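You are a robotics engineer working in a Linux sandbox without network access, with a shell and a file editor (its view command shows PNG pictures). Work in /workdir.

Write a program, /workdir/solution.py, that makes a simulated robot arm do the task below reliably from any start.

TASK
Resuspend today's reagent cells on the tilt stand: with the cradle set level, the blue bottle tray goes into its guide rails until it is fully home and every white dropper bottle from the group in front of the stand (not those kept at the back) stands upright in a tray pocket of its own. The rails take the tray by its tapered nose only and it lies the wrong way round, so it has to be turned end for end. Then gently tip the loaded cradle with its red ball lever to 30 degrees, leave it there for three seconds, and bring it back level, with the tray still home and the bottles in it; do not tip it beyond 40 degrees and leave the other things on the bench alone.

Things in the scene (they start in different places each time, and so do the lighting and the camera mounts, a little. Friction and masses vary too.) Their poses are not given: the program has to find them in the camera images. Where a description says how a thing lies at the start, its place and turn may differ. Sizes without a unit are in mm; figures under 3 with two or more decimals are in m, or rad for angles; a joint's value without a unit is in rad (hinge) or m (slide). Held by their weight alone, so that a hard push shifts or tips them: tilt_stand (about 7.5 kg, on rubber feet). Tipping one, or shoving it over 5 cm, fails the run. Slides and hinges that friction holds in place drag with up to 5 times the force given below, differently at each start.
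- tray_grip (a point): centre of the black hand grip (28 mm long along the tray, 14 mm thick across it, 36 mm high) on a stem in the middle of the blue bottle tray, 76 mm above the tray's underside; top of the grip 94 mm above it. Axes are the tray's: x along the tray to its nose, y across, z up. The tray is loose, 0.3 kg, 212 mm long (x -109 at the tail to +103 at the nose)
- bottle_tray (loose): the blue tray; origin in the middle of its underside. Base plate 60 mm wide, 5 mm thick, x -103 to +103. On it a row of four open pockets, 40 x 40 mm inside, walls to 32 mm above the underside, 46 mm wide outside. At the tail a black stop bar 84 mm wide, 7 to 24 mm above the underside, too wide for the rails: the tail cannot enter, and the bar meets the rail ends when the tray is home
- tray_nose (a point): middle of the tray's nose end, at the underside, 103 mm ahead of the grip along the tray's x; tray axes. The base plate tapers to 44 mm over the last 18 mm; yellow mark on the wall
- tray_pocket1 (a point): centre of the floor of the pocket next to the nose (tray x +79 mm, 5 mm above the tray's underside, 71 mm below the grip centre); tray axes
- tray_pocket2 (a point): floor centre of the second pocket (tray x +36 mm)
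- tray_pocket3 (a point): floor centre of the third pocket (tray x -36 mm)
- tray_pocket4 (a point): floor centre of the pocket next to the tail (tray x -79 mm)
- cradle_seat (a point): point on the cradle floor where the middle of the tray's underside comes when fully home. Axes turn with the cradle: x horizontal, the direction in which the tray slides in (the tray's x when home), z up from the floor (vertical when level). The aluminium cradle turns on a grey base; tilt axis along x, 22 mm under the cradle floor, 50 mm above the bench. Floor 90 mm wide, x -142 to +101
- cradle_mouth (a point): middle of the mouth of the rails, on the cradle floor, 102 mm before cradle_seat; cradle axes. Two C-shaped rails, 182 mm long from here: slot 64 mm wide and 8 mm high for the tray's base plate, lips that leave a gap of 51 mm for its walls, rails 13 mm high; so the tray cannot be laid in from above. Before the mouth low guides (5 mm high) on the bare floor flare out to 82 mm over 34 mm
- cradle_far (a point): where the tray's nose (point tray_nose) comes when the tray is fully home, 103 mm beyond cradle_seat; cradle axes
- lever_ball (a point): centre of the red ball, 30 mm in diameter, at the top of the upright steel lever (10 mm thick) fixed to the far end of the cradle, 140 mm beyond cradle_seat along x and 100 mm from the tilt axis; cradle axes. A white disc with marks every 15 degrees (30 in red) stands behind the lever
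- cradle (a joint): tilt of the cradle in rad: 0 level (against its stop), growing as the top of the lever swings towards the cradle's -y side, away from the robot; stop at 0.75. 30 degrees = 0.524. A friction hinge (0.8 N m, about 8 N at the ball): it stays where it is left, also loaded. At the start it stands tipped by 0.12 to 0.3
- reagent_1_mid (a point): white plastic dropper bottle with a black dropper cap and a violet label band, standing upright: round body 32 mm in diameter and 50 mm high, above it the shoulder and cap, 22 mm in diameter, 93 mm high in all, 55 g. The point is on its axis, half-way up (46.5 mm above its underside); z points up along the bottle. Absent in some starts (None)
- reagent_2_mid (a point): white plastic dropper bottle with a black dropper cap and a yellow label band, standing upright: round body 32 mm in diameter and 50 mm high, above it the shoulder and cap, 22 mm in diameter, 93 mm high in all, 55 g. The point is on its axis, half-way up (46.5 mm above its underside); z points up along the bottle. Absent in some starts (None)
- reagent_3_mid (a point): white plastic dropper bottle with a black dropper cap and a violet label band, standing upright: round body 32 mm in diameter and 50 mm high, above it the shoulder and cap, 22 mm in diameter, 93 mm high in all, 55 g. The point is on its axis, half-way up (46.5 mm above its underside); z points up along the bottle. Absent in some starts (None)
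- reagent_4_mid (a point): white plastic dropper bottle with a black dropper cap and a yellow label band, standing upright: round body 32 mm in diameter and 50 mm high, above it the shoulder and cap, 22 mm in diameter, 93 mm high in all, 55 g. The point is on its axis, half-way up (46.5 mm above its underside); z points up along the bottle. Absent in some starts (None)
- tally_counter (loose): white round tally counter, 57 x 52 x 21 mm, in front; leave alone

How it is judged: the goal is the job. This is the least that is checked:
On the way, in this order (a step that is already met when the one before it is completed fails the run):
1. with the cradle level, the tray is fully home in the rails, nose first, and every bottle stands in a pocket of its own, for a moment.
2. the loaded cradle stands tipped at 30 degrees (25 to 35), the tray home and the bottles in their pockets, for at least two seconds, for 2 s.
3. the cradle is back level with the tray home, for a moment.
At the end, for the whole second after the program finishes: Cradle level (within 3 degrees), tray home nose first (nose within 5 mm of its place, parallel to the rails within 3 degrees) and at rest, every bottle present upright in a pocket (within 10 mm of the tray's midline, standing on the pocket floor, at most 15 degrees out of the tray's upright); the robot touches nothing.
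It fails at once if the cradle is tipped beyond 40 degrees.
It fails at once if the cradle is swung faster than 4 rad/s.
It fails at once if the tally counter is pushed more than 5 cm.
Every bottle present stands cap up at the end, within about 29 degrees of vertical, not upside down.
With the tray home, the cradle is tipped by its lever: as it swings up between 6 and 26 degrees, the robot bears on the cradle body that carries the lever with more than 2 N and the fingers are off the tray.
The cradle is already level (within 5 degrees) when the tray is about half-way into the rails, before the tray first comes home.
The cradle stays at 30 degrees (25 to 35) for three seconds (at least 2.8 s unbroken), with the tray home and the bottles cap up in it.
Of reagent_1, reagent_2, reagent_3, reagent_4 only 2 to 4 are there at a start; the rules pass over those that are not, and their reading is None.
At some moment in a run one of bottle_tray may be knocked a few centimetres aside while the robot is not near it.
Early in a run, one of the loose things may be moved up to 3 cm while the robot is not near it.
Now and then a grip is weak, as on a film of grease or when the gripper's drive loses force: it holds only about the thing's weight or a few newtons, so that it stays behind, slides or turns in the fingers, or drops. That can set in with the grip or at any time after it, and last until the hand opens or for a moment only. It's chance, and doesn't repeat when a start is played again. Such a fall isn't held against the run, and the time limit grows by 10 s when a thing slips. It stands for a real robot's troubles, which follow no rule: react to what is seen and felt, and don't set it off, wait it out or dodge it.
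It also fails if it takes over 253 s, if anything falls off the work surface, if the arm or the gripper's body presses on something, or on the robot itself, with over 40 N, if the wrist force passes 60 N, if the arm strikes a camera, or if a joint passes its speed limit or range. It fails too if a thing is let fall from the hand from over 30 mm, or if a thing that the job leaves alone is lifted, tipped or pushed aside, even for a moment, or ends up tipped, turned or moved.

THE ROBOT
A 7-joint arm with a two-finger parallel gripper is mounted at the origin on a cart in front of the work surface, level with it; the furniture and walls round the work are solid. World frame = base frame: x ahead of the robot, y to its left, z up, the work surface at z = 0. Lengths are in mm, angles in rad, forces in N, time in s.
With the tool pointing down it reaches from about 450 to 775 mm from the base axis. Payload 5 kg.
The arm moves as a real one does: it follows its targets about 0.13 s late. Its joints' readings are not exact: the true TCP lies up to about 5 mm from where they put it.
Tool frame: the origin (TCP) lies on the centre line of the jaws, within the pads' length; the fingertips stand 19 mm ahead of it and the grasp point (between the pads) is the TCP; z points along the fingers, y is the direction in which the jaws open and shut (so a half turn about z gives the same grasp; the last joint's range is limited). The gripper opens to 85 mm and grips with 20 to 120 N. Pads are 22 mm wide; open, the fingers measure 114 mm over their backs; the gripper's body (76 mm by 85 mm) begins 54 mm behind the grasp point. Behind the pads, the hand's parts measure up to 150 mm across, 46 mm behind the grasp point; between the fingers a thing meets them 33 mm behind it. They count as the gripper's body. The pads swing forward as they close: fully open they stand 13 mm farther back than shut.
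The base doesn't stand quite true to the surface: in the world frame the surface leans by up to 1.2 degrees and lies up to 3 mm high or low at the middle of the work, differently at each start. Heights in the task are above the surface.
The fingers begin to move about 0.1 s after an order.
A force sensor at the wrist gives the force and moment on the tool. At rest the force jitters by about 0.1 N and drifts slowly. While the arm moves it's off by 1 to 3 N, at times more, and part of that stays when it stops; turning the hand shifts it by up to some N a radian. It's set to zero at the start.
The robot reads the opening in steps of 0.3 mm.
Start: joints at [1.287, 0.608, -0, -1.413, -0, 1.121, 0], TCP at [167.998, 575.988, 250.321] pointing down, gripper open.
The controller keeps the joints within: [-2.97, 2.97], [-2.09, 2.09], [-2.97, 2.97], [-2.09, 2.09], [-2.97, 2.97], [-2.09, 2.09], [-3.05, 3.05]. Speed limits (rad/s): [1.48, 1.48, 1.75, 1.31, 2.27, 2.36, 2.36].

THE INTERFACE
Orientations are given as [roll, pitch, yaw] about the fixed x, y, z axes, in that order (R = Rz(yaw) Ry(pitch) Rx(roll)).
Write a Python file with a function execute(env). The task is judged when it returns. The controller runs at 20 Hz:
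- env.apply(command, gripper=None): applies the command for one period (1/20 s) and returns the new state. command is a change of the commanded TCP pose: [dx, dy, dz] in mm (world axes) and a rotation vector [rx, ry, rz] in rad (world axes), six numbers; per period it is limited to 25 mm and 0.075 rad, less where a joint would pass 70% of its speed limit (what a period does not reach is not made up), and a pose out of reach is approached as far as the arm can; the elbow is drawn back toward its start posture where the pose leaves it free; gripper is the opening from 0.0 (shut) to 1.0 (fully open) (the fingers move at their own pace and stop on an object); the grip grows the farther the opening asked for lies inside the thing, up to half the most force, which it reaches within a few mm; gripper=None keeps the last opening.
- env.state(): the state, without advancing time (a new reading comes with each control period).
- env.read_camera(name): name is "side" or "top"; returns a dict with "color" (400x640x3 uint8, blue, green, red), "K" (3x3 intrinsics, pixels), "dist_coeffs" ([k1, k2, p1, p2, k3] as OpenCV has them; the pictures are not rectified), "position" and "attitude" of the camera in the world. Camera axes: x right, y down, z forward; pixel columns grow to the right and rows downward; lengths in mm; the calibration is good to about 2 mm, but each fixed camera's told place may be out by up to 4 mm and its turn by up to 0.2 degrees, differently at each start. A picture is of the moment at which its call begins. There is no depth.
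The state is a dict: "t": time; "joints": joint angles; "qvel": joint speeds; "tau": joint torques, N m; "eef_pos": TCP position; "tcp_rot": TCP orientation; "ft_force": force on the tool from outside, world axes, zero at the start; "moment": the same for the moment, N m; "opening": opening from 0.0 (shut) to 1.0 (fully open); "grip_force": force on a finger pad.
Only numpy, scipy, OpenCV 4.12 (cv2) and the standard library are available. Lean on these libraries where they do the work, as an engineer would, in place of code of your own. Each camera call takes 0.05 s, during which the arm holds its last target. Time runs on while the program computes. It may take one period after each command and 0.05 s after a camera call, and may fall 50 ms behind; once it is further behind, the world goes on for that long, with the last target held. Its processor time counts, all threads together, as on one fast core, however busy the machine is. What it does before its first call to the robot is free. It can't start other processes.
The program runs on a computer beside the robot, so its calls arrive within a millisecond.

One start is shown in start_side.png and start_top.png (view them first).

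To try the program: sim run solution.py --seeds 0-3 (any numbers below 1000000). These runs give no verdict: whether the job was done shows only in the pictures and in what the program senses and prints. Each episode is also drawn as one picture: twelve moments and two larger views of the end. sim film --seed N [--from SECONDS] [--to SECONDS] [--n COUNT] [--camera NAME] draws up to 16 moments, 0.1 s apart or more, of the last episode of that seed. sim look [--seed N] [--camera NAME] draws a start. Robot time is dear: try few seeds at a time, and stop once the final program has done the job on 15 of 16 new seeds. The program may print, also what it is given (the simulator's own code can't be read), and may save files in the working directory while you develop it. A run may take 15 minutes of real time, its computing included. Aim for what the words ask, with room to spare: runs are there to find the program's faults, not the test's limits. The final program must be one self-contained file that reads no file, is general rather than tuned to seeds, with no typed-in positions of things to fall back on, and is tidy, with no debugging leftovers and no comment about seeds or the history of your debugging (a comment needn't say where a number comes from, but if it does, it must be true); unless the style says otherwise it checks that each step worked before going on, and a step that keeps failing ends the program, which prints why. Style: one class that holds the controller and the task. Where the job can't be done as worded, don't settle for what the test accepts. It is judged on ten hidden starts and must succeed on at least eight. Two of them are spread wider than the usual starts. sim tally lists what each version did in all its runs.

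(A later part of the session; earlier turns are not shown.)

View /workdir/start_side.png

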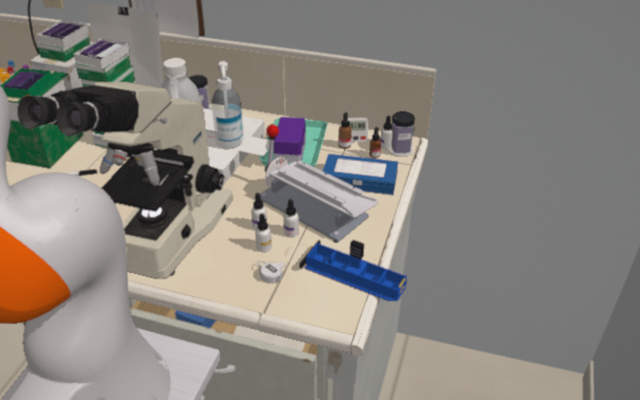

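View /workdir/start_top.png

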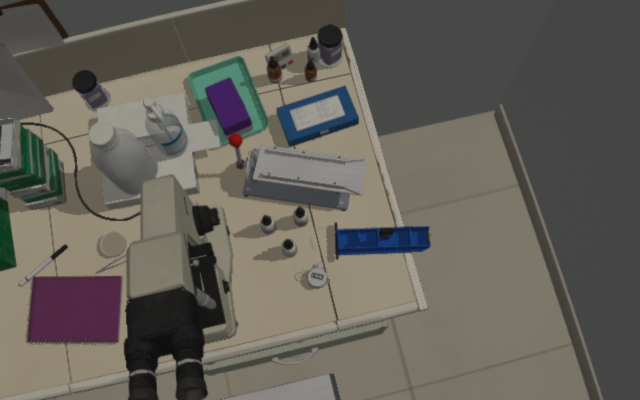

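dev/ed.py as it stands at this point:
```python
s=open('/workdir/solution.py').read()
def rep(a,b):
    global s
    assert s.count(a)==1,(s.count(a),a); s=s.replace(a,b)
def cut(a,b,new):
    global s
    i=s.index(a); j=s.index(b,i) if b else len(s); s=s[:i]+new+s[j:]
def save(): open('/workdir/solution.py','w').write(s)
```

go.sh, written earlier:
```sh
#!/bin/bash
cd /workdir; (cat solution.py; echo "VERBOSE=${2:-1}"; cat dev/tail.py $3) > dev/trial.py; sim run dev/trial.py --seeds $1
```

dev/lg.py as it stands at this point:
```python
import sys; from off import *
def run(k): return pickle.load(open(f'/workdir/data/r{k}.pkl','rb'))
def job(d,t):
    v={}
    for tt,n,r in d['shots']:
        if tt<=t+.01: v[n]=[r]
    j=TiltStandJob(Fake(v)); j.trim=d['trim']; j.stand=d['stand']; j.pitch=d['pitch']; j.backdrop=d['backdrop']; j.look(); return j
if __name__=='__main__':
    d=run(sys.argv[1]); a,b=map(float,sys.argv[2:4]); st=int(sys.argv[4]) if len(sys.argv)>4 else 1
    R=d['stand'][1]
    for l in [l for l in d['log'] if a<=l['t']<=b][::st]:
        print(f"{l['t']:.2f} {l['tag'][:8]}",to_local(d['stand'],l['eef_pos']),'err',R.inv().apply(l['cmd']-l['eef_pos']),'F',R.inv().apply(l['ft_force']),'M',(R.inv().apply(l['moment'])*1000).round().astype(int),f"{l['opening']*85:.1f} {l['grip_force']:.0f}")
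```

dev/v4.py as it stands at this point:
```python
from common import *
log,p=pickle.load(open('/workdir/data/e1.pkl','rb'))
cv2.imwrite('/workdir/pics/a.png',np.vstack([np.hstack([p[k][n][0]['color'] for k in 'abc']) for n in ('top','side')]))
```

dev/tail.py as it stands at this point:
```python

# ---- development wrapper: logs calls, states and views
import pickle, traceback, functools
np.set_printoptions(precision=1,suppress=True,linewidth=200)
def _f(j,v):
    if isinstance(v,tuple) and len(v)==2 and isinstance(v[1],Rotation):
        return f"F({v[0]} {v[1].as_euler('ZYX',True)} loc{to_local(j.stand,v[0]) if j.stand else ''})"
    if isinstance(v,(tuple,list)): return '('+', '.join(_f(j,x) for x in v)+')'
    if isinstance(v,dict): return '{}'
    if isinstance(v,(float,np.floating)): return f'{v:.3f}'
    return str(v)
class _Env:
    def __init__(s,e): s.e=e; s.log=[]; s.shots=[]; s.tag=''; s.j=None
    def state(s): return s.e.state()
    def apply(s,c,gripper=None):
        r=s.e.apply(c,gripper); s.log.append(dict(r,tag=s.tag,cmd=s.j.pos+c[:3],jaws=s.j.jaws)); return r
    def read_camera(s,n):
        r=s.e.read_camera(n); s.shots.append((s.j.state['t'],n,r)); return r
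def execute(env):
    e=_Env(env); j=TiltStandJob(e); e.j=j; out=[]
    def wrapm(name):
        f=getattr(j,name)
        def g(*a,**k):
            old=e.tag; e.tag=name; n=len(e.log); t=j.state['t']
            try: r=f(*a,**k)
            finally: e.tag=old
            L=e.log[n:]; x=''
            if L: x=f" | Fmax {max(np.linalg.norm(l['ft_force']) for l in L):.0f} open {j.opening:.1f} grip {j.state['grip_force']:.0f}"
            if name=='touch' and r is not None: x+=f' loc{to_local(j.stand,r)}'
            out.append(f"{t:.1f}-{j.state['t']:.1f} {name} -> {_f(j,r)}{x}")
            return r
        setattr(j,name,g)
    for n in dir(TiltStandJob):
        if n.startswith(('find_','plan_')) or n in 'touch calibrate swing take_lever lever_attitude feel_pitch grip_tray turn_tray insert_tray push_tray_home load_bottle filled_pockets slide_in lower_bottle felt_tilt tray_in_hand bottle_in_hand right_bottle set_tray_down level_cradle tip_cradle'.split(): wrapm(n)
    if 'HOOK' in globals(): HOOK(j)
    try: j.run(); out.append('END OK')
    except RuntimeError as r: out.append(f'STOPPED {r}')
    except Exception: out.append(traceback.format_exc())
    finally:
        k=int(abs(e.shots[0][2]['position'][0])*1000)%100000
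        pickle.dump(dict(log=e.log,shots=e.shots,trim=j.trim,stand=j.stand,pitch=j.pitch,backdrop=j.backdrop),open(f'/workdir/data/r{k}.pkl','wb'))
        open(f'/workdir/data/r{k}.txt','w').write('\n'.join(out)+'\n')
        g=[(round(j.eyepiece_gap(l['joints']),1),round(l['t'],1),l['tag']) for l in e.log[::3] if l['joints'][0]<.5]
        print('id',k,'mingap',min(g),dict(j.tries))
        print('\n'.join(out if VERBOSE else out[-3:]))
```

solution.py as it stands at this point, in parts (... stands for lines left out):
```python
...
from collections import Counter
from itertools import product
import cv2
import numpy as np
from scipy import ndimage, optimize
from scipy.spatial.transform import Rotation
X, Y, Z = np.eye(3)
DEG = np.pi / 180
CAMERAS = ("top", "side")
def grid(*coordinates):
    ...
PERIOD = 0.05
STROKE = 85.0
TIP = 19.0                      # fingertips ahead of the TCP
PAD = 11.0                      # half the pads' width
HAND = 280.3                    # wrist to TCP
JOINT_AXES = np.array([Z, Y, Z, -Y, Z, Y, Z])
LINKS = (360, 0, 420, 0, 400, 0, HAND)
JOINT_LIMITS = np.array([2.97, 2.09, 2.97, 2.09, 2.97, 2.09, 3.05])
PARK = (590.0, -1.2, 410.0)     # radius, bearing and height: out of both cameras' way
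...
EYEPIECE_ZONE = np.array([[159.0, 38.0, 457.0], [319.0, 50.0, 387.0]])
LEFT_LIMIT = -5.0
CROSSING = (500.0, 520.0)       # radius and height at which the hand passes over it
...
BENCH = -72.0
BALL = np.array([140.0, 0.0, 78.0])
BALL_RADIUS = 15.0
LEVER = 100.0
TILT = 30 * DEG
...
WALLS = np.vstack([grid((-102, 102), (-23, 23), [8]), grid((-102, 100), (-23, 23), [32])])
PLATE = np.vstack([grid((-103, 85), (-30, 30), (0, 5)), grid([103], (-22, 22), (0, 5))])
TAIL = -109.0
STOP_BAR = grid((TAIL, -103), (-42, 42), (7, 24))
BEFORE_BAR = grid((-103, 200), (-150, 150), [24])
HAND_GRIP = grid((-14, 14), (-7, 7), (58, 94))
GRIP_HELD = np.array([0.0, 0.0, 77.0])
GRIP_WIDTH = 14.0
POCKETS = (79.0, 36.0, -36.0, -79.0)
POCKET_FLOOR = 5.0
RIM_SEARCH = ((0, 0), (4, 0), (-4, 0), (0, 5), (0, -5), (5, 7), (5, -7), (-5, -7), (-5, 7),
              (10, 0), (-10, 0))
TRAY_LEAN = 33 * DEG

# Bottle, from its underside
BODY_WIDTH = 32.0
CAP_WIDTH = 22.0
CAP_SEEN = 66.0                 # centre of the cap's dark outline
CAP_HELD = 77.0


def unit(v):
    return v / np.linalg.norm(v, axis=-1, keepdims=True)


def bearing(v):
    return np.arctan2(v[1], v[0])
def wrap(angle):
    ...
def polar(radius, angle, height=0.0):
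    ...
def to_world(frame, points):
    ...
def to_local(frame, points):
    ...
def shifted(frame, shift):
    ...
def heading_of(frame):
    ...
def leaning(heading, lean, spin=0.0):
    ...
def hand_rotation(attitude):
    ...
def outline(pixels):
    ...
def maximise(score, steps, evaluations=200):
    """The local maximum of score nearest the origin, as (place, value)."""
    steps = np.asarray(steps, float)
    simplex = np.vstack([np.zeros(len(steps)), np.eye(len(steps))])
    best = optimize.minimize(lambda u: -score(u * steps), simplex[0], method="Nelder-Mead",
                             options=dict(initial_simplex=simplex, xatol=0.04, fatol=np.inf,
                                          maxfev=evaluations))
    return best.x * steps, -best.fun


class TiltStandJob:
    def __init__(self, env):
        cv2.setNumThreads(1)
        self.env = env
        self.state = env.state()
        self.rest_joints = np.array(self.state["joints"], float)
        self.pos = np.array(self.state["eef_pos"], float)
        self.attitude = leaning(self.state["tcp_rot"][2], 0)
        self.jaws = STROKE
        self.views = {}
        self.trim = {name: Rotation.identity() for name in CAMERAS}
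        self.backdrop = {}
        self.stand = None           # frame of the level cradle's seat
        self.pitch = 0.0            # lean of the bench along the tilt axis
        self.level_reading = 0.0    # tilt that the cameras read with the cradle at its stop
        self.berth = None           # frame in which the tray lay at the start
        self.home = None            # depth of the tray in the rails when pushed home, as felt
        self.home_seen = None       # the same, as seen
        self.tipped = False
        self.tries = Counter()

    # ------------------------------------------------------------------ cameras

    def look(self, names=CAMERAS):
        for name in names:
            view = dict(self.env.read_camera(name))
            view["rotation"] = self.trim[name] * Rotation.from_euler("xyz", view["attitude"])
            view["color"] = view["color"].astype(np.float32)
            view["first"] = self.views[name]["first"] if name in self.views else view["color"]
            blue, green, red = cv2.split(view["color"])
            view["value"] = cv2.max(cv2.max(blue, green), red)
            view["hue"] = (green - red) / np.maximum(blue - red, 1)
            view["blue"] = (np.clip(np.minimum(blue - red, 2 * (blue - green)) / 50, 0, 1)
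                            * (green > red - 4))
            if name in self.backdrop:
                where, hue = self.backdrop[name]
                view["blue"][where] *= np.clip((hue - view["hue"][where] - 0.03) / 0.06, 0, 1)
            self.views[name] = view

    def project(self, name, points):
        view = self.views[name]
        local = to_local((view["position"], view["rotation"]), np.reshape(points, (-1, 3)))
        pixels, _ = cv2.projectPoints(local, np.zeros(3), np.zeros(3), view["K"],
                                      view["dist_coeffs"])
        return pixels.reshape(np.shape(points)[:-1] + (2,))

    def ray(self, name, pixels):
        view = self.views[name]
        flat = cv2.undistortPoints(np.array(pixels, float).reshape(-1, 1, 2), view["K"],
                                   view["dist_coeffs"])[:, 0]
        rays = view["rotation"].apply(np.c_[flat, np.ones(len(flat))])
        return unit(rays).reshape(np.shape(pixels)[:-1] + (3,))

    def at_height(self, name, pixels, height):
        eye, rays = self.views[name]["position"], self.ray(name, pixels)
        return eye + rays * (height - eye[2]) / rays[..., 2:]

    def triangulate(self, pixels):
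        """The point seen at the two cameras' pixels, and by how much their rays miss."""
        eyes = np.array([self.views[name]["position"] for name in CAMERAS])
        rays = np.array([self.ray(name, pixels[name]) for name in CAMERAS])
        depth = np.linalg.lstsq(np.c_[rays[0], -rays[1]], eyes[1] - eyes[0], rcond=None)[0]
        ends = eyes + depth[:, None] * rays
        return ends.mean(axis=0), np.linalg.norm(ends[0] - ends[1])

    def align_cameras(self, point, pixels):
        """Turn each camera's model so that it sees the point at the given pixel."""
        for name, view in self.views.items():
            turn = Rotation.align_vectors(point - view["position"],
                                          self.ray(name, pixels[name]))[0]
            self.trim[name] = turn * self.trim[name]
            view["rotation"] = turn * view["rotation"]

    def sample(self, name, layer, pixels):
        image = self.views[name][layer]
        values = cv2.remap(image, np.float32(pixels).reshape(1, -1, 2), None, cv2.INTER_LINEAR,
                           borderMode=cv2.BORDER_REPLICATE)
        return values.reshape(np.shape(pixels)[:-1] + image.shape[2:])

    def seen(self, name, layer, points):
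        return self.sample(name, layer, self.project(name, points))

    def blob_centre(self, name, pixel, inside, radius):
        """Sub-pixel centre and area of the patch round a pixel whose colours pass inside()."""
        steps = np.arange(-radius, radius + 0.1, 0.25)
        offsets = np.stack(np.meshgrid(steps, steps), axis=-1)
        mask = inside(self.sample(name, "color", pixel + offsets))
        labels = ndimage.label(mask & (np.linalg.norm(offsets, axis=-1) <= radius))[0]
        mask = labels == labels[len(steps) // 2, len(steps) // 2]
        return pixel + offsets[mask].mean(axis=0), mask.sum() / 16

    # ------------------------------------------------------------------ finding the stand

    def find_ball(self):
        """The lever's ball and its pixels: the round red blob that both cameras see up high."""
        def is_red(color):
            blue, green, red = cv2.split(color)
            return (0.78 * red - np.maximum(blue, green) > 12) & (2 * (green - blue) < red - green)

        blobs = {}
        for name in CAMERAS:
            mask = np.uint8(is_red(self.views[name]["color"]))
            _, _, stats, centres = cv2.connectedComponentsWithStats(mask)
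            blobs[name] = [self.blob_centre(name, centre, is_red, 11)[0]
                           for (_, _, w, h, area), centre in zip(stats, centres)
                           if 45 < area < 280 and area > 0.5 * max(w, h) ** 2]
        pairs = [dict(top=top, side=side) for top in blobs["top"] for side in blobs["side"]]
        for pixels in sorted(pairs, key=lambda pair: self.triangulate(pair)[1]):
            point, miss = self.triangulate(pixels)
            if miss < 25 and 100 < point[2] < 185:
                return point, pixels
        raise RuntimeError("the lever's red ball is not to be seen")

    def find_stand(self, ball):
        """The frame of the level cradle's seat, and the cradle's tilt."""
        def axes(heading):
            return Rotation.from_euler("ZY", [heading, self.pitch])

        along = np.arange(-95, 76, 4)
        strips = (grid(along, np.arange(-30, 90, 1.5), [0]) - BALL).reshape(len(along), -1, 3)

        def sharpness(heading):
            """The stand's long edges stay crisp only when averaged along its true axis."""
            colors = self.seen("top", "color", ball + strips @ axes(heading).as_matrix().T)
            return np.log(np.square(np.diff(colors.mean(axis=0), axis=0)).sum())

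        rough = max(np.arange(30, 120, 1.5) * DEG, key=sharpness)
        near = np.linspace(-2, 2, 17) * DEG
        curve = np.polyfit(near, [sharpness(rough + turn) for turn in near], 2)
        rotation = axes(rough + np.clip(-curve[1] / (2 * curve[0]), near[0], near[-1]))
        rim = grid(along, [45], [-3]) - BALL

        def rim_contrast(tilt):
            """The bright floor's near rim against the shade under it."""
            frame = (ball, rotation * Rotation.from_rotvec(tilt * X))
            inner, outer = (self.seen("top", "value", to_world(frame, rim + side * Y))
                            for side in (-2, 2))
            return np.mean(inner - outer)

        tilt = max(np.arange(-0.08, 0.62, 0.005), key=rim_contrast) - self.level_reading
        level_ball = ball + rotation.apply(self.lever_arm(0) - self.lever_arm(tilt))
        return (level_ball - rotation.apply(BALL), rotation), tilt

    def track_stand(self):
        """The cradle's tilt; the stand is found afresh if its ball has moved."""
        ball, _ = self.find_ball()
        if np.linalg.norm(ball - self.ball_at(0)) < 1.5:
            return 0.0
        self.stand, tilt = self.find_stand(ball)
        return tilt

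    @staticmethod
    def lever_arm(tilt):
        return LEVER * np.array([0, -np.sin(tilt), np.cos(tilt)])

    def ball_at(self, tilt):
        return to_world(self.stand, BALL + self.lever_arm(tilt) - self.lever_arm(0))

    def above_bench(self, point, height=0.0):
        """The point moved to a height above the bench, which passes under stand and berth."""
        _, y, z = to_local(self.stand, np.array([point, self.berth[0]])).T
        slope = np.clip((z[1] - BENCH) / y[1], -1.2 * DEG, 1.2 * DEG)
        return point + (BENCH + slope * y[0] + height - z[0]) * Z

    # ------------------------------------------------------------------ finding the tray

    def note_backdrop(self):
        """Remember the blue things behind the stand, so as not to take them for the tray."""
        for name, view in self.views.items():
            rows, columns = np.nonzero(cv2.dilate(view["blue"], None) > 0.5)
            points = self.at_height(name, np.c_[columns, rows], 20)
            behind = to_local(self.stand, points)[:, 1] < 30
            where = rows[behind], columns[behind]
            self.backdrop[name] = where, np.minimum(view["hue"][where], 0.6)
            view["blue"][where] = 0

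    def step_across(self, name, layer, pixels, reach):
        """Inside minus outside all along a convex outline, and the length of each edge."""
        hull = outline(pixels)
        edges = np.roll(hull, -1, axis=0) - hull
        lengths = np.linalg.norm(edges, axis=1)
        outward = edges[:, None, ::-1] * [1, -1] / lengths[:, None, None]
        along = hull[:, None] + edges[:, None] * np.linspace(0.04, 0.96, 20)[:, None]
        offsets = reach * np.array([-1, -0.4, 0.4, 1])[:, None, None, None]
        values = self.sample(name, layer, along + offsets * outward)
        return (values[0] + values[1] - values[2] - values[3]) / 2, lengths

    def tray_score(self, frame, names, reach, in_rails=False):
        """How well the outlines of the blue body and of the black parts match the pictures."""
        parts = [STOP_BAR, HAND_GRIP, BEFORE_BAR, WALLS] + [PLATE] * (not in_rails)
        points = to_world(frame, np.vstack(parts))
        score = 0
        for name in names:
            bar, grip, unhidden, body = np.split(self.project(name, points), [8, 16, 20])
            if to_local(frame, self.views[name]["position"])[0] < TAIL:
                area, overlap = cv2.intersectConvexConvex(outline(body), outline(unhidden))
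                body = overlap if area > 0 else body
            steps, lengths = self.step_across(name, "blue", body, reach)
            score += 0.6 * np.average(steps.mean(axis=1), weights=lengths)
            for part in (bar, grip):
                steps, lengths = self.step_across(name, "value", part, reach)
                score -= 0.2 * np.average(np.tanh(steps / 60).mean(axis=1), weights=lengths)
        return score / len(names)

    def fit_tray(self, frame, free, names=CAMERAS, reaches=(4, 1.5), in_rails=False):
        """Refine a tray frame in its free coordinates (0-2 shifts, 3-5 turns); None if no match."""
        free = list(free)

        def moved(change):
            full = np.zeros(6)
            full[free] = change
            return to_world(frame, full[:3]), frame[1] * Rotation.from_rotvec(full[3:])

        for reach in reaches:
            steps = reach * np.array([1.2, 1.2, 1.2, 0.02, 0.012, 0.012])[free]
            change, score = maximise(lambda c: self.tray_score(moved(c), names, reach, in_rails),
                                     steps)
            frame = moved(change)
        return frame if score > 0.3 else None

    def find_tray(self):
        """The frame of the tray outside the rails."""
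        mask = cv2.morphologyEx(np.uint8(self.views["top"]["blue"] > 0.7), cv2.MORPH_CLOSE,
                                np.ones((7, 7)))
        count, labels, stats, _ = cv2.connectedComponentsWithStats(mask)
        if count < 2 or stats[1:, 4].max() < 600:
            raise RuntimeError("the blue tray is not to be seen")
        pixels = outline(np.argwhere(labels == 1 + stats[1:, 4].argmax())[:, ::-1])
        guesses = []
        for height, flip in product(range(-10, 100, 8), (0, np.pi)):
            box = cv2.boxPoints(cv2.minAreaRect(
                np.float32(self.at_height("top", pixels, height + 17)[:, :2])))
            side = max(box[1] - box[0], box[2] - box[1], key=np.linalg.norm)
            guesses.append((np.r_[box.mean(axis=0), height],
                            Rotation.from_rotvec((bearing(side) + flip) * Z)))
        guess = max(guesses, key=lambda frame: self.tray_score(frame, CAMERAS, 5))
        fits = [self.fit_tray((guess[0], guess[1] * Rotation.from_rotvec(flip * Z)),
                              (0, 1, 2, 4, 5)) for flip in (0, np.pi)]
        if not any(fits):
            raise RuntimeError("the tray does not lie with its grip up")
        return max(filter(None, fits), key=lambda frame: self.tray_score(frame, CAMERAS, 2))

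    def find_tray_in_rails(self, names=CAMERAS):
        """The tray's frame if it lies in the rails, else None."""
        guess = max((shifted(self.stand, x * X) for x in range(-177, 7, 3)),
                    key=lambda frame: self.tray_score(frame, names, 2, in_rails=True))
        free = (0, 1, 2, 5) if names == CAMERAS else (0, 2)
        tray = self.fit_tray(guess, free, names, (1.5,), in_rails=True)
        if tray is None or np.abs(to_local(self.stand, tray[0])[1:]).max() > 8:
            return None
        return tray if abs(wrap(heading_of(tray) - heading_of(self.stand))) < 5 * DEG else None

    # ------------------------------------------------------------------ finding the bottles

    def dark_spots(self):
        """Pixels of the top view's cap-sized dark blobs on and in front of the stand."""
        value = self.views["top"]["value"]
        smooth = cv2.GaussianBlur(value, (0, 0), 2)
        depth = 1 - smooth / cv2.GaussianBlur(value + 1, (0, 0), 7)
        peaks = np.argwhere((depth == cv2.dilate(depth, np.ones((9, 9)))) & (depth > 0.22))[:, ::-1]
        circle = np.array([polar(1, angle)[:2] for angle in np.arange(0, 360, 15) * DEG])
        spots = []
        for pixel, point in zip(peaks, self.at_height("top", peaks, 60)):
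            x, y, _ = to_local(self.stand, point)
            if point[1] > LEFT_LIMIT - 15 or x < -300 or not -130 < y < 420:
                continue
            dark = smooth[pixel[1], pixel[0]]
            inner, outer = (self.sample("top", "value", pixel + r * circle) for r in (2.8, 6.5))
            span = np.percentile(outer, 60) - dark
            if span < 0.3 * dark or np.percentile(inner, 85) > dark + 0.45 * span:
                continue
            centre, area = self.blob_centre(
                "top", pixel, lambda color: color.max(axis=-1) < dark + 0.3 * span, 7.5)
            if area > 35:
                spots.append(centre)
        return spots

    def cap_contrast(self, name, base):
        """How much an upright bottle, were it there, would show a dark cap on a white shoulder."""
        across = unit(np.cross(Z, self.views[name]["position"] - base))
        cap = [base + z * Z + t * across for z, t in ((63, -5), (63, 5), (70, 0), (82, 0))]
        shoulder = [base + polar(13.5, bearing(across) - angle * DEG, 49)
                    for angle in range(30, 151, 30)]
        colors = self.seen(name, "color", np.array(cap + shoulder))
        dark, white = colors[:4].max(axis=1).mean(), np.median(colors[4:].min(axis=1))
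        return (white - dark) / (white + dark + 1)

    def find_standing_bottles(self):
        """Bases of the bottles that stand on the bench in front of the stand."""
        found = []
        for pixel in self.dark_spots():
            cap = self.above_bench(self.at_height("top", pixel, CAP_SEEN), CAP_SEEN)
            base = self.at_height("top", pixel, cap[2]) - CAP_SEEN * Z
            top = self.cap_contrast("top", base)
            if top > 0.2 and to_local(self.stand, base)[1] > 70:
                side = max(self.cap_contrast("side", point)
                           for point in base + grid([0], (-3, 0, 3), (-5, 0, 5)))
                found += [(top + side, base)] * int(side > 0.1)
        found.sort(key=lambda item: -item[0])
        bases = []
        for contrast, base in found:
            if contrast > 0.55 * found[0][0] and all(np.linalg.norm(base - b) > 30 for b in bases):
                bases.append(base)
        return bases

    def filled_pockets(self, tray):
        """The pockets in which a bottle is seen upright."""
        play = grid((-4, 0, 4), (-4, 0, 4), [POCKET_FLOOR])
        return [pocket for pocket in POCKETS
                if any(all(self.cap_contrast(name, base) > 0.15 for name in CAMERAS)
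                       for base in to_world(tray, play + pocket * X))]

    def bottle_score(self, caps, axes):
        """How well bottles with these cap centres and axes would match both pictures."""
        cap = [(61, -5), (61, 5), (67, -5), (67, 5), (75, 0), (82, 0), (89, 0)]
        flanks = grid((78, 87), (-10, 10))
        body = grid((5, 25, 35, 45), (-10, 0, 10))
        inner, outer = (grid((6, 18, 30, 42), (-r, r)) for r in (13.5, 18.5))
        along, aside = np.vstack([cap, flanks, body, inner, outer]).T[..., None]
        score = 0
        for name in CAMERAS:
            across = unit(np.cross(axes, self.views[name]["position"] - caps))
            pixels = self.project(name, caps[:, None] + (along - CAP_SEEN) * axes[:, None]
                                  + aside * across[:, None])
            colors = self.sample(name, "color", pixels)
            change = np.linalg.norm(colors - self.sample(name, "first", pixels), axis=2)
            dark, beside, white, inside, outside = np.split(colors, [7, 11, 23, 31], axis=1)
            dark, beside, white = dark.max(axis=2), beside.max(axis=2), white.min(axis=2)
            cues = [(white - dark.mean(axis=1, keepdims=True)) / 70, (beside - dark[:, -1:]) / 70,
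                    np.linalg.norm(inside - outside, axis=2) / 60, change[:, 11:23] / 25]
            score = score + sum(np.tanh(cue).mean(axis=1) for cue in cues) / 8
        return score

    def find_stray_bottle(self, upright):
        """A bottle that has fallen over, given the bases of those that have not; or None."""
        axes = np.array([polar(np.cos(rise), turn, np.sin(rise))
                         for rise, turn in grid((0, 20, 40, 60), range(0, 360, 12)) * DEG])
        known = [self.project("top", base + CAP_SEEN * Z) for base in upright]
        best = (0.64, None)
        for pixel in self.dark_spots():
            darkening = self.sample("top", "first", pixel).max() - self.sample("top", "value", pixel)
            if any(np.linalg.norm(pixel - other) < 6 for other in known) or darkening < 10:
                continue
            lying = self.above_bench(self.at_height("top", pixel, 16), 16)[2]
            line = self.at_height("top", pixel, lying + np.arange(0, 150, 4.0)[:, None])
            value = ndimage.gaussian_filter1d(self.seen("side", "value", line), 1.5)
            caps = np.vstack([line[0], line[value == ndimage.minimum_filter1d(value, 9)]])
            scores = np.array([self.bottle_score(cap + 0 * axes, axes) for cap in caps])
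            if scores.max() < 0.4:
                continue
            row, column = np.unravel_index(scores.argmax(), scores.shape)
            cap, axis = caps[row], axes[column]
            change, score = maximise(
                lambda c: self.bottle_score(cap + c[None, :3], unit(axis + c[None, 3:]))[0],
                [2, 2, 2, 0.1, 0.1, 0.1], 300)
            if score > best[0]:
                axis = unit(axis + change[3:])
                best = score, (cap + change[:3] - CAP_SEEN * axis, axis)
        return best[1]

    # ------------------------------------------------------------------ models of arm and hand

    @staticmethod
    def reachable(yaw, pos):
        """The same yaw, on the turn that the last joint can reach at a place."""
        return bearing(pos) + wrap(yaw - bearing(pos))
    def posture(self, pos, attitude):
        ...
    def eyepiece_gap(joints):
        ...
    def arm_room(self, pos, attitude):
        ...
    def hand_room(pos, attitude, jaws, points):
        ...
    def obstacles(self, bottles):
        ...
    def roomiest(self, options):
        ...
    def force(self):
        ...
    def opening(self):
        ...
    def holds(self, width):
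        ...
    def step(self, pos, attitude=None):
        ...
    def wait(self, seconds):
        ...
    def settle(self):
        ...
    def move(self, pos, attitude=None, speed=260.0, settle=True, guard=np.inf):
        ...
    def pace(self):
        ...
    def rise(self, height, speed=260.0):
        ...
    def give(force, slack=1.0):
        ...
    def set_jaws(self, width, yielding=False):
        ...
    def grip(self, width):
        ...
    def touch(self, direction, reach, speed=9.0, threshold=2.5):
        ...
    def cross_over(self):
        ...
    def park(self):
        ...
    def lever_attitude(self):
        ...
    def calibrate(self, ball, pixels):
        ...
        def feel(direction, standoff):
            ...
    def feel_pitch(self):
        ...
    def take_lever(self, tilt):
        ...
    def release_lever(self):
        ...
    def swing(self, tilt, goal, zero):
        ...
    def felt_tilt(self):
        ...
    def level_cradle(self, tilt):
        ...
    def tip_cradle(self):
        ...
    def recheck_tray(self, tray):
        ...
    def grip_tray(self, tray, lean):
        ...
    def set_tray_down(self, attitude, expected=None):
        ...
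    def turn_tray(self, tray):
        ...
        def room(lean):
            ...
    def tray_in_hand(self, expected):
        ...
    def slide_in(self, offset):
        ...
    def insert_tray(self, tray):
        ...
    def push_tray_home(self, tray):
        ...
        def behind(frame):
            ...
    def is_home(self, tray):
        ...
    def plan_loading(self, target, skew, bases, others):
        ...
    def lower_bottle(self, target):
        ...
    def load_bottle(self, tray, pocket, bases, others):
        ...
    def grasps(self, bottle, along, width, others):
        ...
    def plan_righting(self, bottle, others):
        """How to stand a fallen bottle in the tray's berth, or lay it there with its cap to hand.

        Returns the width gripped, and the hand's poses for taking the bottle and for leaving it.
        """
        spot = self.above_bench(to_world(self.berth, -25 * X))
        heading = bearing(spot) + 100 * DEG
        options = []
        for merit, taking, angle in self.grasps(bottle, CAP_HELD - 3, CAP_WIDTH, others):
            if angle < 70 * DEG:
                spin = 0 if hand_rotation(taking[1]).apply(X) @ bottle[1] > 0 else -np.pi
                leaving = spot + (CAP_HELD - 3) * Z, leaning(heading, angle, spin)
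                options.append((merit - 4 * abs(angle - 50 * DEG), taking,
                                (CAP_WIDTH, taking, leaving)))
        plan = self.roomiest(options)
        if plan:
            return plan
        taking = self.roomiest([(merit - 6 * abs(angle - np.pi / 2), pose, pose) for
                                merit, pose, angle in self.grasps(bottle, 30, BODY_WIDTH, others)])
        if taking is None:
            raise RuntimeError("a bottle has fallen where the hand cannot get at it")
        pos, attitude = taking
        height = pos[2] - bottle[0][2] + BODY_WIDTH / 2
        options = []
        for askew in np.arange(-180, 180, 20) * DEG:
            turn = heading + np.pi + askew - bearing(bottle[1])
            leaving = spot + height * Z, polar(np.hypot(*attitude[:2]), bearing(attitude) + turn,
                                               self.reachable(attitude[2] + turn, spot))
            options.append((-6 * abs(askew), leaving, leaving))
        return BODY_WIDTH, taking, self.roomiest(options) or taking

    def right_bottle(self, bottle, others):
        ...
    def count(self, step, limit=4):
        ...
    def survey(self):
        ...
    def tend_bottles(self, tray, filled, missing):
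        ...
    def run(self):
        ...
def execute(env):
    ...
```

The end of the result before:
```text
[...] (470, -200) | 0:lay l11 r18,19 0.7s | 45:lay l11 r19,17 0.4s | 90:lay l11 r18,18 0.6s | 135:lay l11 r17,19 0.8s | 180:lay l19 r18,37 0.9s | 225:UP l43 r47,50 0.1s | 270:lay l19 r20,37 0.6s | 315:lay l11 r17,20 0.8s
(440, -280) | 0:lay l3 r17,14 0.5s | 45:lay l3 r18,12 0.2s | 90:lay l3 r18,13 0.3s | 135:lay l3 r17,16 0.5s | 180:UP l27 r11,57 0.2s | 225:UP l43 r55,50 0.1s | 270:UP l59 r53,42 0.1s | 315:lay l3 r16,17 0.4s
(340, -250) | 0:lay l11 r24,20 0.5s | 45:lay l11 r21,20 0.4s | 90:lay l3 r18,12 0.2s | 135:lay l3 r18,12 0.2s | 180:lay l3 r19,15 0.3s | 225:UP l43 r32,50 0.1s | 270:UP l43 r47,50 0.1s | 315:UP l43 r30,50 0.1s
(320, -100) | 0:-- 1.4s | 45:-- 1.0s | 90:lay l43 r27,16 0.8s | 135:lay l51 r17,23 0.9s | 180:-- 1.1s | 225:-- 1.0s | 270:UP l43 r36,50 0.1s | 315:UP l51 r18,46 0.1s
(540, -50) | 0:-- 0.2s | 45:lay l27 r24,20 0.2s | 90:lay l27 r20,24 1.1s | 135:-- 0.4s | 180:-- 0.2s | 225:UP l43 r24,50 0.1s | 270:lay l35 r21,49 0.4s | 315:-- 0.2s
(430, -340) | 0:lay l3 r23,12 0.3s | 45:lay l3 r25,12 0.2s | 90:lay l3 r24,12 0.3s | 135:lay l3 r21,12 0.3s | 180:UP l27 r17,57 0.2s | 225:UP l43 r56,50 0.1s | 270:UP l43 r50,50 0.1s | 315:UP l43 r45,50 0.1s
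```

```bash
cd /workdir/dev; sed -i 's/to_world(self.berth, -25 \* X)/to_world(self.berth, -12 * X)/' ../solution.py; cat > hook_fall.py <<'E'
def HOOK(j):
    load,lower=j.load_bottle,j.lower_bottle; n=[0,0]
    def load_bottle(tray,pocket,bases,others):
        n[0]+=1
        if n[0]>1: return load(tray,pocket,bases,others)
        base,pick,_=j.plan_loading(to_world(j.stand,82*Z),0,bases,others); j.jaws=42
        j.move(np.r_[base[:2],200],pick); j.move(base+77*Z,speed=70); j.grip(22); j.rise(190)
        p=j.above_bench(np.array([425,-262.,0]),84); j.move(np.r_[p[:2],190],pick+polar(36*DEG,(-15 if len(bases)==4 else 170)*DEG)); j.move(p,speed=60); j.set_jaws(60); j.wait(.5)
    def lower_bottle(t):
        n[1]+=1
        return lower(t+j.stand[1].apply([6.5,0,0])*(n[1]==1))
    j.load_bottle=load_bottle; j.lower_bottle=lower_bottle
E
./go.sh 7 0 dev/hook_fall.py; ./go.sh 9 0 dev/hook_fall.py; for k in 3329 4759; do awk -F- '$1>68' ../data/r$k.txt | grep -v -E "find_ball|in_rails" | cut -c1-190; done
```

```text
seed 7: ran (84.62 s, 0.62 s of it while the program computed)
  peaks (forces smoothed over 0.04 s; joint_speed as a share of its limit): {'wrist_N': 22.32, 'joint_speed': 0.7}
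  printed:
    id 3329 mingap (np.float64(16.7), 9.8, 'calibrate') {'level the cradle': 1, 'put the tray into the rails': 1, 'push the tray home': 1, 'load bottle 1': 1}
    70.3-70.3 find_standing_bottles -> ([479.7 -56.7   7. ], [423.3 -86.9   5.7], [ 418.4 -153.     4.2], [ 493.5 -160.1    4.9])
    70.3-70.3 plan_loading -> ([ 418.4 -153.     4.2], [0.3 0.5 1.1], [0.2 0.5 1.2])
    STOPPED the arm cannot reach [ 425. -262.  190.]
seed 7 drawn, picture: /workdir/pics/film_24_7.png
1 run
seed 9: ran (106.96 s, 1.16 s of it while the program computed)
  peaks (forces smoothed over 0.04 s; joint_speed as a share of its limit): {'wrist_N': 23.44, 'joint_speed': 0.7}
  printed:
    id 4759 mingap (np.float64(17.5), 34.5, 'grip_tray') {'level the cradle': 1, 'put the tray into the rails': 1, 'push the tray home': 1, 'load bottle 1': 5}
    105.4-105.4 filled_pockets -> ()
    105.4-105.4 find_standing_bottles -> ([514.5 -72.8  -0.4], [446.  -54.4  -0.6], [ 473.3 -149.9    0.1])
    STOPPED could not load bottle 1 in 4 tries
seed 9 drawn, picture: /workdir/pics/film_25_9.png
1 run
70.3-70.3 filled_pockets -> ()
70.3-70.3 find_standing_bottles -> ([479.7 -56.7   7. ], [423.3 -86.9   5.7], [ 418.4 -153.     4.2], [ 493.5 -160.1    4.9])
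70.3-70.3 plan_loading -> ([ 418.4 -153.     4.2], [0.3 0.5 1.1], [0.2 0.5 1.2])
STOPPED the arm cannot reach [ 425. -262.  190.]
70.0-70.0 filled_pockets -> ()
70.0-70.0 find_standing_bottles -> ([514.5 -72.8  -0.4], [ 485.  -178.7    0.4], [446.  -54.4  -0.6])
70.0-70.0 plan_loading -> ([ 485.  -178.7    0.4], [0.3 0.5 1.1], [0.2 0.6 1.3])
82.6-82.6 filled_pockets -> ()
82.6-82.6 find_standing_bottles -> ([514.5 -72.8  -0.4], [446.  -54.4  -0.6], [ 473.3 -149.9    0.1])
82.6-82.6 plan_loading -> ([ 473.3 -149.9    0.1], [0.3 0.5 1.1], [0.2 0.6 1.3])
82.6-86.9 load_bottle -> None | Fmax 3 open 10.1 grip 0
90.2-90.2 filled_pockets -> ()
90.2-90.2 find_standing_bottles -> ([514.5 -72.8  -0.4], [446.  -54.4  -0.6], [ 473.3 -149.9    0.1])
90.2-90.2 plan_loading -> ([ 473.3 -149.9    0.1], [0.3 0.5 1.1], [0.2 0.6 1.3])
90.2-94.5 load_bottle -> None | Fmax 3 open 10.1 grip 0
97.8-97.8 filled_pockets -> ()
97.8-97.8 find_standing_bottles -> ([514.5 -72.8  -0.4], [446.  -54.4  -0.6], [ 473.4 -149.9    0.1])
97.8-97.8 plan_loading -> ([ 473.4 -149.9    0.1], [0.3 0.5 1.1], [0.2 0.6 1.3])
97.8-102.1 load_bottle -> None | Fmax 3 open 10.1 grip 0
105.4-105.4 filled_pockets -> ()
105.4-105.4 find_standing_bottles -> ([514.5 -72.8  -0.4], [446.  -54.4  -0.6], [ 473.3 -149.9    0.1])
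STOPPED could not load bottle 1 in 4 tries
```

```bash
cd /workdir/dev; python3 - <<'E'
s=open('lg.py').read()
s=s.replace("j.look(); return j","""j.look()
    for n in CAMERAS: j.views[n]['first']=[r for tt,m,r in d['shots'] if m==n][0]['color'].astype(np.float32)
    j.berth=d.get('berth') or (job(d,.2).berth if t>.3 else j.find_tray())
    return j""")
open('lg.py','w').write(s)
E
sed -i 's/pitch=j.pitch,/pitch=j.pitch,berth=j.berth,/' tail.py; cp ../data/r4759.pkl ../data/r9.pkl; python3 - <<'E'
from lg import *
d=run(3329); j=job(d,70.4)
for l in d['log'][-190::8]: print(round(l['t'],1),round(j.eyepiece_gap(l['joints'])),l['joints'].round(2).tolist(),l['cmd']-l['eef_pos'])
d=run(9); j=job(d,83)
for b in j.find_standing_bottles(): print(b,j.cap_contrast('top',b),j.cap_contrast('side',b))
B=j.find_standing_bottles()[:2]; s=j.find_stray_bottle(B); print(s, s and j.bottle_score((s[0]+66*s[1])[None],s[1][None])*100)
cv2.imwrite('/workdir/pics/a.png',draw(j,[[s[0],s[0]+93*s[1]]] if s else [],(480,-200,40),100,3))
E
```

View /workdir/pics/a.png

```text
73.9 36 [-1.0, 0.71, 0.37, -1.98, 0.55, 0.7, -2.24] [-0.   0.  -9.4]
74.3 37 [-1.0, 0.76, 0.37, -1.97, 0.55, 0.66, -2.26] [ 0.  -0.  -1.1]
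74.7 37 [-1.0, 0.76, 0.37, -1.97, 0.55, 0.66, -2.26] [-0. -0. -0.]
75.1 36 [-1.0, 0.7, 0.37, -1.98, 0.54, 0.71, -2.23] [-0.   0.  28.3]
75.5 35 [-1.0, 0.52, 0.37, -1.97, 0.54, 0.87, -2.14] [-0.1 -0.4  3.5]
75.9 37 [-1.1, 0.51, 0.41, -2.01, 0.64, 0.8, -2.31] [  1.4 -14.6  -0. ]
76.3 47 [-1.38, 0.59, 0.55, -2.08, 0.94, 0.66, -2.8] [ -0.3 -15.6   0.2]
76.7 60 [-1.62, 0.73, 0.73, -2.09, 1.02, 0.57, -3.05] [-1.1  1.2  0.2]
77.1 61 [-1.63, 0.74, 0.75, -2.09, 1.02, 0.56, -3.05] [-1.3  2.2 -0.2]
77.5 61 [-1.63, 0.74, 0.75, -2.09, 1.02, 0.57, -3.05] [-2.3  3.8  0.1]
77.9 61 [-1.63, 0.74, 0.75, -2.09, 1.02, 0.57, -3.05] [-1.2  1.9  0. ]
78.3 61 [-1.63, 0.74, 0.75, -2.09, 1.02, 0.57, -3.05] [-1.2  1.9  0.1]
78.7 61 [-1.63, 0.74, 0.75, -2.09, 1.02, 0.57, -3.05] [-1.1  1.9  0. ]
79.1 61 [-1.63, 0.74, 0.75, -2.09, 1.02, 0.57, -3.05] [-1.2  1.9  0. ]
79.5 61 [-1.63, 0.74, 0.75, -2.09, 1.02, 0.57, -3.05] [-1.1  1.9  0. ]
79.9 61 [-1.63, 0.74, 0.75, -2.09, 1.02, 0.57, -3.05] [-1.2  1.9  0. ]
80.3 61 [-1.63, 0.74, 0.75, -2.09, 1.02, 0.57, -3.05] [-1.1  1.9  0. ]
80.7 61 [-1.63, 0.74, 0.75, -2.09, 1.02, 0.57, -3.05] [-1.2  1.9  0. ]
81.1 61 [-1.63, 0.74, 0.75, -2.09, 1.02, 0.57, -3.05] [-2.3  3.8  0.1]
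81.5 61 [-1.63, 0.74, 0.75, -2.09, 1.02, 0.57, -3.05] [-1.1  1.9  0. ]
81.9 61 [-1.63, 0.74, 0.75, -2.09, 1.02, 0.57, -3.05] [-1.2  1.9  0. ]
82.3 61 [-1.63, 0.74, 0.75, -2.09, 1.02, 0.57, -3.05] [-1.1  1.9  0. ]
82.7 61 [-1.63, 0.74, 0.75, -2.09, 1.02, 0.57, -3.05] [-1.2  1.9  0. ]
83.1 61 [-1.63, 0.74, 0.75, -2.09, 1.02, 0.57, -3.05] [-1.2  1.9  0. ]
[514.5 -72.8  -0.4] 0.65574545 0.39835232
[446.  -54.4  -0.6] 0.64349586 0.3583112
[ 473.3 -149.9    0.1] 0.65323526 -0.14255099
(array([ 418.5, -136.9,    8.3]), array([ 1. , -0.2,  0.1])) [79.9]
```

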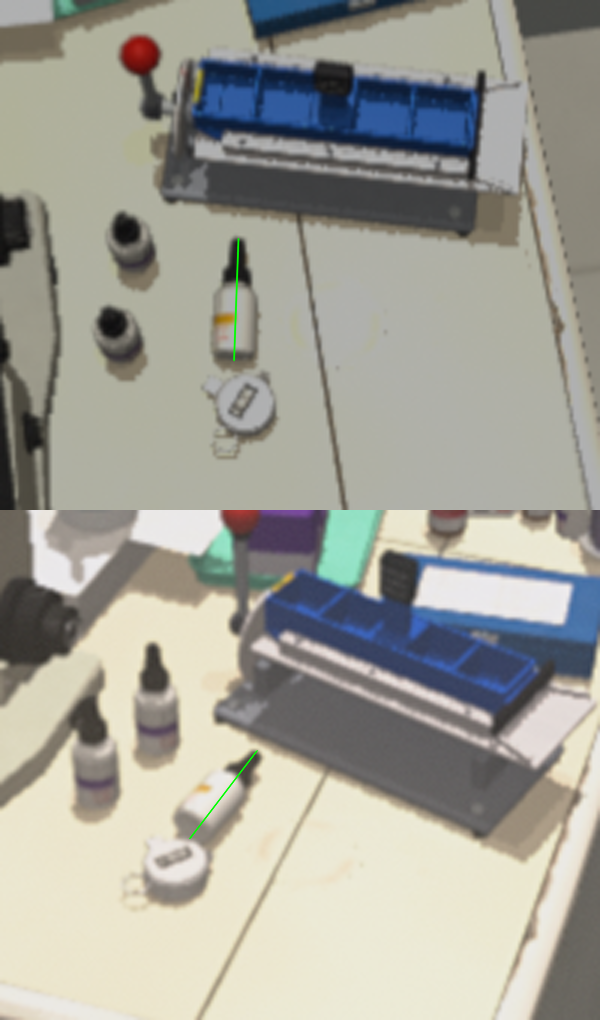

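```bash
cd /workdir/dev; cat > v14.py <<'E'
from lg import *
ax=np.array([polar(1,a*DEG) for a in range(0,360,8)])
def rep(j,tag):
    o=[]
    for b in j.find_standing_bottles():
        px=j.project('top',b+66*Z); cap=j.at_height('top',px,b[2]+16)
        o.append(round(float(j.bottle_score(cap+0*ax,ax).max()),2))
    print(tag,o)
rep(job(run(9),83),'lying')
for k in (9,93859,86864,31997,90311,3329,36806):
    for t in (34,71,100): rep(job(run(k),t),k)
E
python3 v14.py
```

```text
lying [0.45, 0.32, 0.76]
9 [0.45, 0.31, 0.32]
9 [0.45, 0.31, 0.32]
9 [0.45, 0.32, 0.76]
93859 [0.35, 0.43, 0.4, 0.34]
93859 [0.34, 0.41, 0.38, 0.4]
93859 [0.36, 0.4]
86864 [0.35, 0.38, 0.4, 0.38]
86864 [0.34, 0.38, 0.37, 0.37]
86864 [0.39, 0.39, 0.35]
31997 [0.37, 0.38, 0.41, 0.41]
31997 [0.35, 0.38, 0.4, 0.4]
31997 [0.37, 0.38]
90311 [0.49, 0.41, 0.39, 0.34]
90311 [0.37, 0.46, 0.36, 0.34]
90311 [0.46, 0.4]
3329 [0.44, 0.38, 0.34, 0.36]
3329 [0.45, 0.39, 0.34, 0.36]
3329 [0.45, 0.39, 0.34, 0.36]
36806 [0.26, 0.27, 0.28, 0.28]
36806 [0.23, 0.25, 0.23, 0.25]
36806 [0.29, 0.25, 0.27]
```

```bash
cd /workdir/dev; python3 - <<'E'
from ed import *
rep('''            cap = self.above_bench(self.at_height("top", pixel, CAP_SEEN), CAP_SEEN)
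            base = self.at_height("top", pixel, cap[2]) - CAP_SEEN * Z
            top = self.cap_contrast("top", base)
            if top > 0.2 and to_local(self.stand, base)[1] > 70:
                side = max(self.cap_contrast("side", point)
                           for point in base + grid([0], (-3, 0, 3), (-5, 0, 5)))
                found += [(top + side, base)] * int(side > 0.1)
''','''            base = self.spot_at(pixel, CAP_SEEN) - CAP_SEEN * Z
            top = self.cap_contrast("top", base)
            if top < 0.2 or to_local(self.stand, base)[1] < 70:
                continue
            side = max(self.cap_contrast("side", point)
                       for point in base + grid([0], (-3, 0, 3), (-5, 0, 5)))
            if side > 0.1 and self.fit_lying(pixel)[0] < FALLEN_SCORE:
                found.append((top + side, base))
''')
rep('''    def cap_contrast''','''    def spot_at(self, pixel, height):
        """The point seen at a top-view pixel, taken to be at a height above the bench."""
        rough = self.at_height("top", pixel, height)
        return self.at_height("top", pixel, self.above_bench(rough, height)[2])

    def cap_contrast''')
rep("CAP_HELD = 77.0\n","CAP_HELD = 77.0\nFALLEN_SCORE = 0.63             # least match that counts as a fallen bottle\n")
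cut("    def find_stray_bottle","    # ------------------------------------------------------------------ models",'''    def fit_lying(self, pixel):
        """Score and pose of the best bottle lying on the bench with its cap at a top-view pixel."""
        cap = self.spot_at(pixel, BODY_WIDTH / 2)
        axes = np.array([polar(1, turn * DEG) for turn in range(0, 360, 8)])
        turn = bearing(axes[self.bottle_score(cap, axes).argmax()])
        change, score = maximise(
            lambda c: self.bottle_score(cap + [c[0], c[1], 0], polar(1, turn + c[2])[None])[0],
            [1.5, 1.5, 0.05], 40)
        axis = polar(1, turn + change[2])
        return score, (cap + [change[0], change[1], 0] - CAP_SEEN * axis, axis)

    def fit_propped(self, pixel):
        """The same for a bottle at any height and slope, as on top of the tray."""
        axes = np.array([polar(np.cos(rise), turn, np.sin(rise))
                         for rise, turn in grid((0, 20, 40, 60), range(0, 360, 12)) * DEG])
        line = np.linspace(self.spot_at(pixel, 10), self.spot_at(pixel, 170), 41)
        value = ndimage.gaussian_filter1d(self.seen("side", "value", line), 1.5)
        caps = line[value == ndimage.minimum_filter1d(value, 9)]
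        scores = np.array([self.bottle_score(cap, axes) for cap in caps])
        row, column = np.unravel_index(scores.argmax(), scores.shape)
        cap, axis = caps[row], axes[column]
        change, score = maximise(
            lambda c: self.bottle_score(cap + c[:3], unit(axis + c[None, 3:]))[0],
            [2, 2, 2, 0.1, 0.1, 0.1], 300)
        axis = unit(axis + change[3:])
        return score, (cap + change[:3] - CAP_SEEN * axis, axis)

    def find_fallen_bottle(self, upright):
        """A bottle that has fallen over, given the bases of those that have not; or None."""
        known = [self.project("top", base + CAP_SEEN * Z) for base in upright]
        fits = [(FALLEN_SCORE, None)]
        for pixel in self.dark_spots():
            new = self.sample("top", "first", pixel).max() > self.sample("top", "value", pixel) + 10
            if new and all(np.linalg.norm(pixel - other) > 6 for other in known):
                lying, propped = self.fit_lying(pixel), self.fit_propped(pixel)
                fits.append(lying if lying[0] > propped[0] - 0.05 else propped)
        return max(fits, key=lambda fit: fit[0])[1]

''')
rep('''    def bottle_score(self, caps, axes):
        """How well bottles with these cap centres and axes would match both pictures."""''','''    def bottle_score(self, centre, axes):
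        """How well both pictures match a newly fallen bottle with this cap centre, for each axis."""''')
rep('["position"] - caps))','["position"] - centre))')
rep("caps[:, None] + (along","centre + (along")
import ed
ed.s=ed.s.replace("find_stray_bottle","find_fallen_bottle").replace("stray","fallen")
save()
E
python3 - <<'E'
s=open('hook_fall.py').read()
s=s.replace("[425,-262.,0]","[440,-255.,0]").replace("pick+polar(36*DEG,(-15 if len(bases)==4 else 170)*DEG)","pick+polar(33*DEG,(215 if len(bases)==4 else 170)*DEG)")
s=s.replace("    j.load_bottle=","    j.load_bottle=")
open('hook_fall.py','w').write(s)
from lg import *
j=job(run(3329),71); print(j.arm_room(np.array([440,-255,88.]),leaning(1.1,34*DEG)+polar(33*DEG,215*DEG)))
E
./go.sh 9 0 dev/hook_fall.py; for k in 4759; do awk -F- '$1>68' ../data/r$k.txt | grep -v -E "find_ball|in_rails" | cut -c1-190; done
```

```text
13.227338654270625
seed 9: ran (189.97 s, 4.03 s of it while the program computed)
  peaks (forces smoothed over 0.04 s; joint_speed as a share of its limit): {'wrist_N': 46.99, 'joint_speed': 0.7}
  printed:
    id 4759 mingap (np.float64(17.4), 34.5, 'grip_tray') {'level the cradle': 1, 'put the tray into the rails': 1, 'push the tray home': 1, 'load bottle 1': 2, 'load bottle 2': 1, 'stand a fallen bottle up': 2, 'load bottle 3': 1, 'tip the cradle': 1}
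    188.4-188.4 find_tray_in_rails -> F([ 578.7 -239.4   73. ] [74.2  0.4 -0. ] loc[-0.1 -0.2  0. ])
    188.4-188.4 filled_pockets -> (36.000, -36.000, -79.000)
    END OK
seed 9 drawn, picture: /workdir/pics/film_26_9.png
1 run
69.9-69.9 filled_pockets -> ()
69.9-69.9 find_standing_bottles -> ([514.5 -72.8  -0.4], [ 485.  -178.7    0.4], [446.  -54.4  -0.6])
69.9-69.9 plan_loading -> ([ 485.  -178.7    0.4], [0.3 0.5 1.1], [0.2 0.6 1.3])
82.5-82.5 filled_pockets -> ()
82.5-82.5 find_standing_bottles -> ([514.5 -72.8  -0.4], [446.  -54.4  -0.6])
82.5-82.5 find_fallen_bottle -> ([ 437.  -162.    16.4], [ 1.  -0.1  0. ])
82.5-82.5 plan_loading -> ([514.5 -72.8  -0.4], [0.1 0.6 1.5], [0.2 0.6 1.3])
90.8-94.3 touch -> None | Fmax 1 open 20.7 grip 59
94.3-95.2 touch -> [ 587.3 -203.   154.2] | Fmax 8 open 20.7 grip 59 loc[36.8  1.4 81.5]
90.8-95.2 lower_bottle -> True | Fmax 8 open 20.7 grip 59
82.5-95.2 load_bottle -> None | Fmax 8 open 20.7 grip 59
98.3-98.3 filled_pockets -> (36.000)
98.3-98.3 find_standing_bottles -> ([446.  -54.4  -0.6])
98.3-98.3 find_fallen_bottle -> ([ 436.9 -162.2   16.4], [ 1.  -0.1  0. ])
98.3-98.3 plan_loading -> ([446.  -54.4  -0.6], [0.2 0.6 1.3], [0.2 0.6 1.3])
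106.9-110.4 touch -> None | Fmax 2 open 21.6 grip 15
110.4-112.0 touch -> None | Fmax 2 open 21.9 grip 15
106.9-112.0 lower_bottle -> True | Fmax 2 open 21.9 grip 15
98.3-112.0 load_bottle -> None | Fmax 3 open 21.9 grip 15
115.0-115.0 filled_pockets -> (36.000, -36.000)
115.0-115.0 find_standing_bottles -> ()
115.0-115.0 find_fallen_bottle -> ([ 436.8 -162.2   16.4], [ 1.  -0.1  0. ])
115.0-115.0 plan_righting -> (32.000, ([ 466.  -170.4   28.1], [ 0.1  0.3 -0.1]), ([ 390.6 -311.2   29. ], [ 0.3  0.  -1.4]))
119.5-121.5 touch -> None | Fmax 2 open 44.9 grip 0
126.0-127.8 touch -> [ 390.6 -311.1   30.3] | Fmax 59 open 29.9 grip 59 loc[-119.7  161.6  -43.4]
115.0-127.8 right_bottle -> None | Fmax 59 open 29.9 grip 59
131.1-131.1 filled_pockets -> (36.000, -36.000)
131.1-131.1 find_standing_bottles -> ()
131.1-131.1 find_fallen_bottle -> ([ 376.2 -280.    17.5], [ 0.3 -1.   0. ])
131.1-131.1 plan_righting -> (22.000, ([ 398.9 -350.4   24.2], [-0.2  0.7 -1.2]), ([ 390.6 -311.2   75.2], [0.4 0.7 1.1]))
136.8-138.8 touch -> None | Fmax 2 open 34.9 grip 0
146.0-148.1 touch -> [ 390.6 -311.2   73.4] | Fmax 23 open 20.4 grip 59 loc[-120.   161.5   -0.3]
131.1-148.1 right_bottle -> None | Fmax 23 open 20.4 grip 59
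150.8-150.8 filled_pockets -> (36.000, -36.000)
150.8-150.8 find_standing_bottles -> ([ 392.2 -302.9    1.2])
150.8-150.8 plan_loading -> ([ 392.2 -302.9    1.2], [0.4 0.4 0.8], [0.2 0.6 1.3])
157.9-161.4 touch -> None | Fmax 2 open 20.7 grip 59
161.4-162.4 touch -> [ 556.1 -313.6  153.9] | Fmax 7 open 20.7 grip 59 loc[-78.2   1.5  80.4]
157.9-162.4 lower_bottle -> True | Fmax 7 open 20.7 grip 59
150.8-162.4 load_bottle -> None | Fmax 7 open 20.7 grip 59
165.3-165.3 filled_pockets -> (36.000, -36.000, -79.000)
165.3-165.3 lever_attitude -> [0.6 0.4 0.9]
165.3-171.5 take_lever -> [-0.8 -0.5 -0.5] | Fmax 7 open 28.1 grip 25
171.5-176.3 swing -> True | Fmax 19 open 28.1 grip 25
176.3-176.3 felt_tilt -> 0.524
176.3-176.3 felt_tilt -> 0.524
179.3-179.3 felt_tilt -> 0.524
179.3-184.6 swing -> True | Fmax 22 open 28.1 grip 25
165.3-185.8 tip_cradle -> None | Fmax 22 open 39.9 grip 0
188.4-188.4 filled_pockets -> (36.000, -36.000, -79.000)
END OK
```

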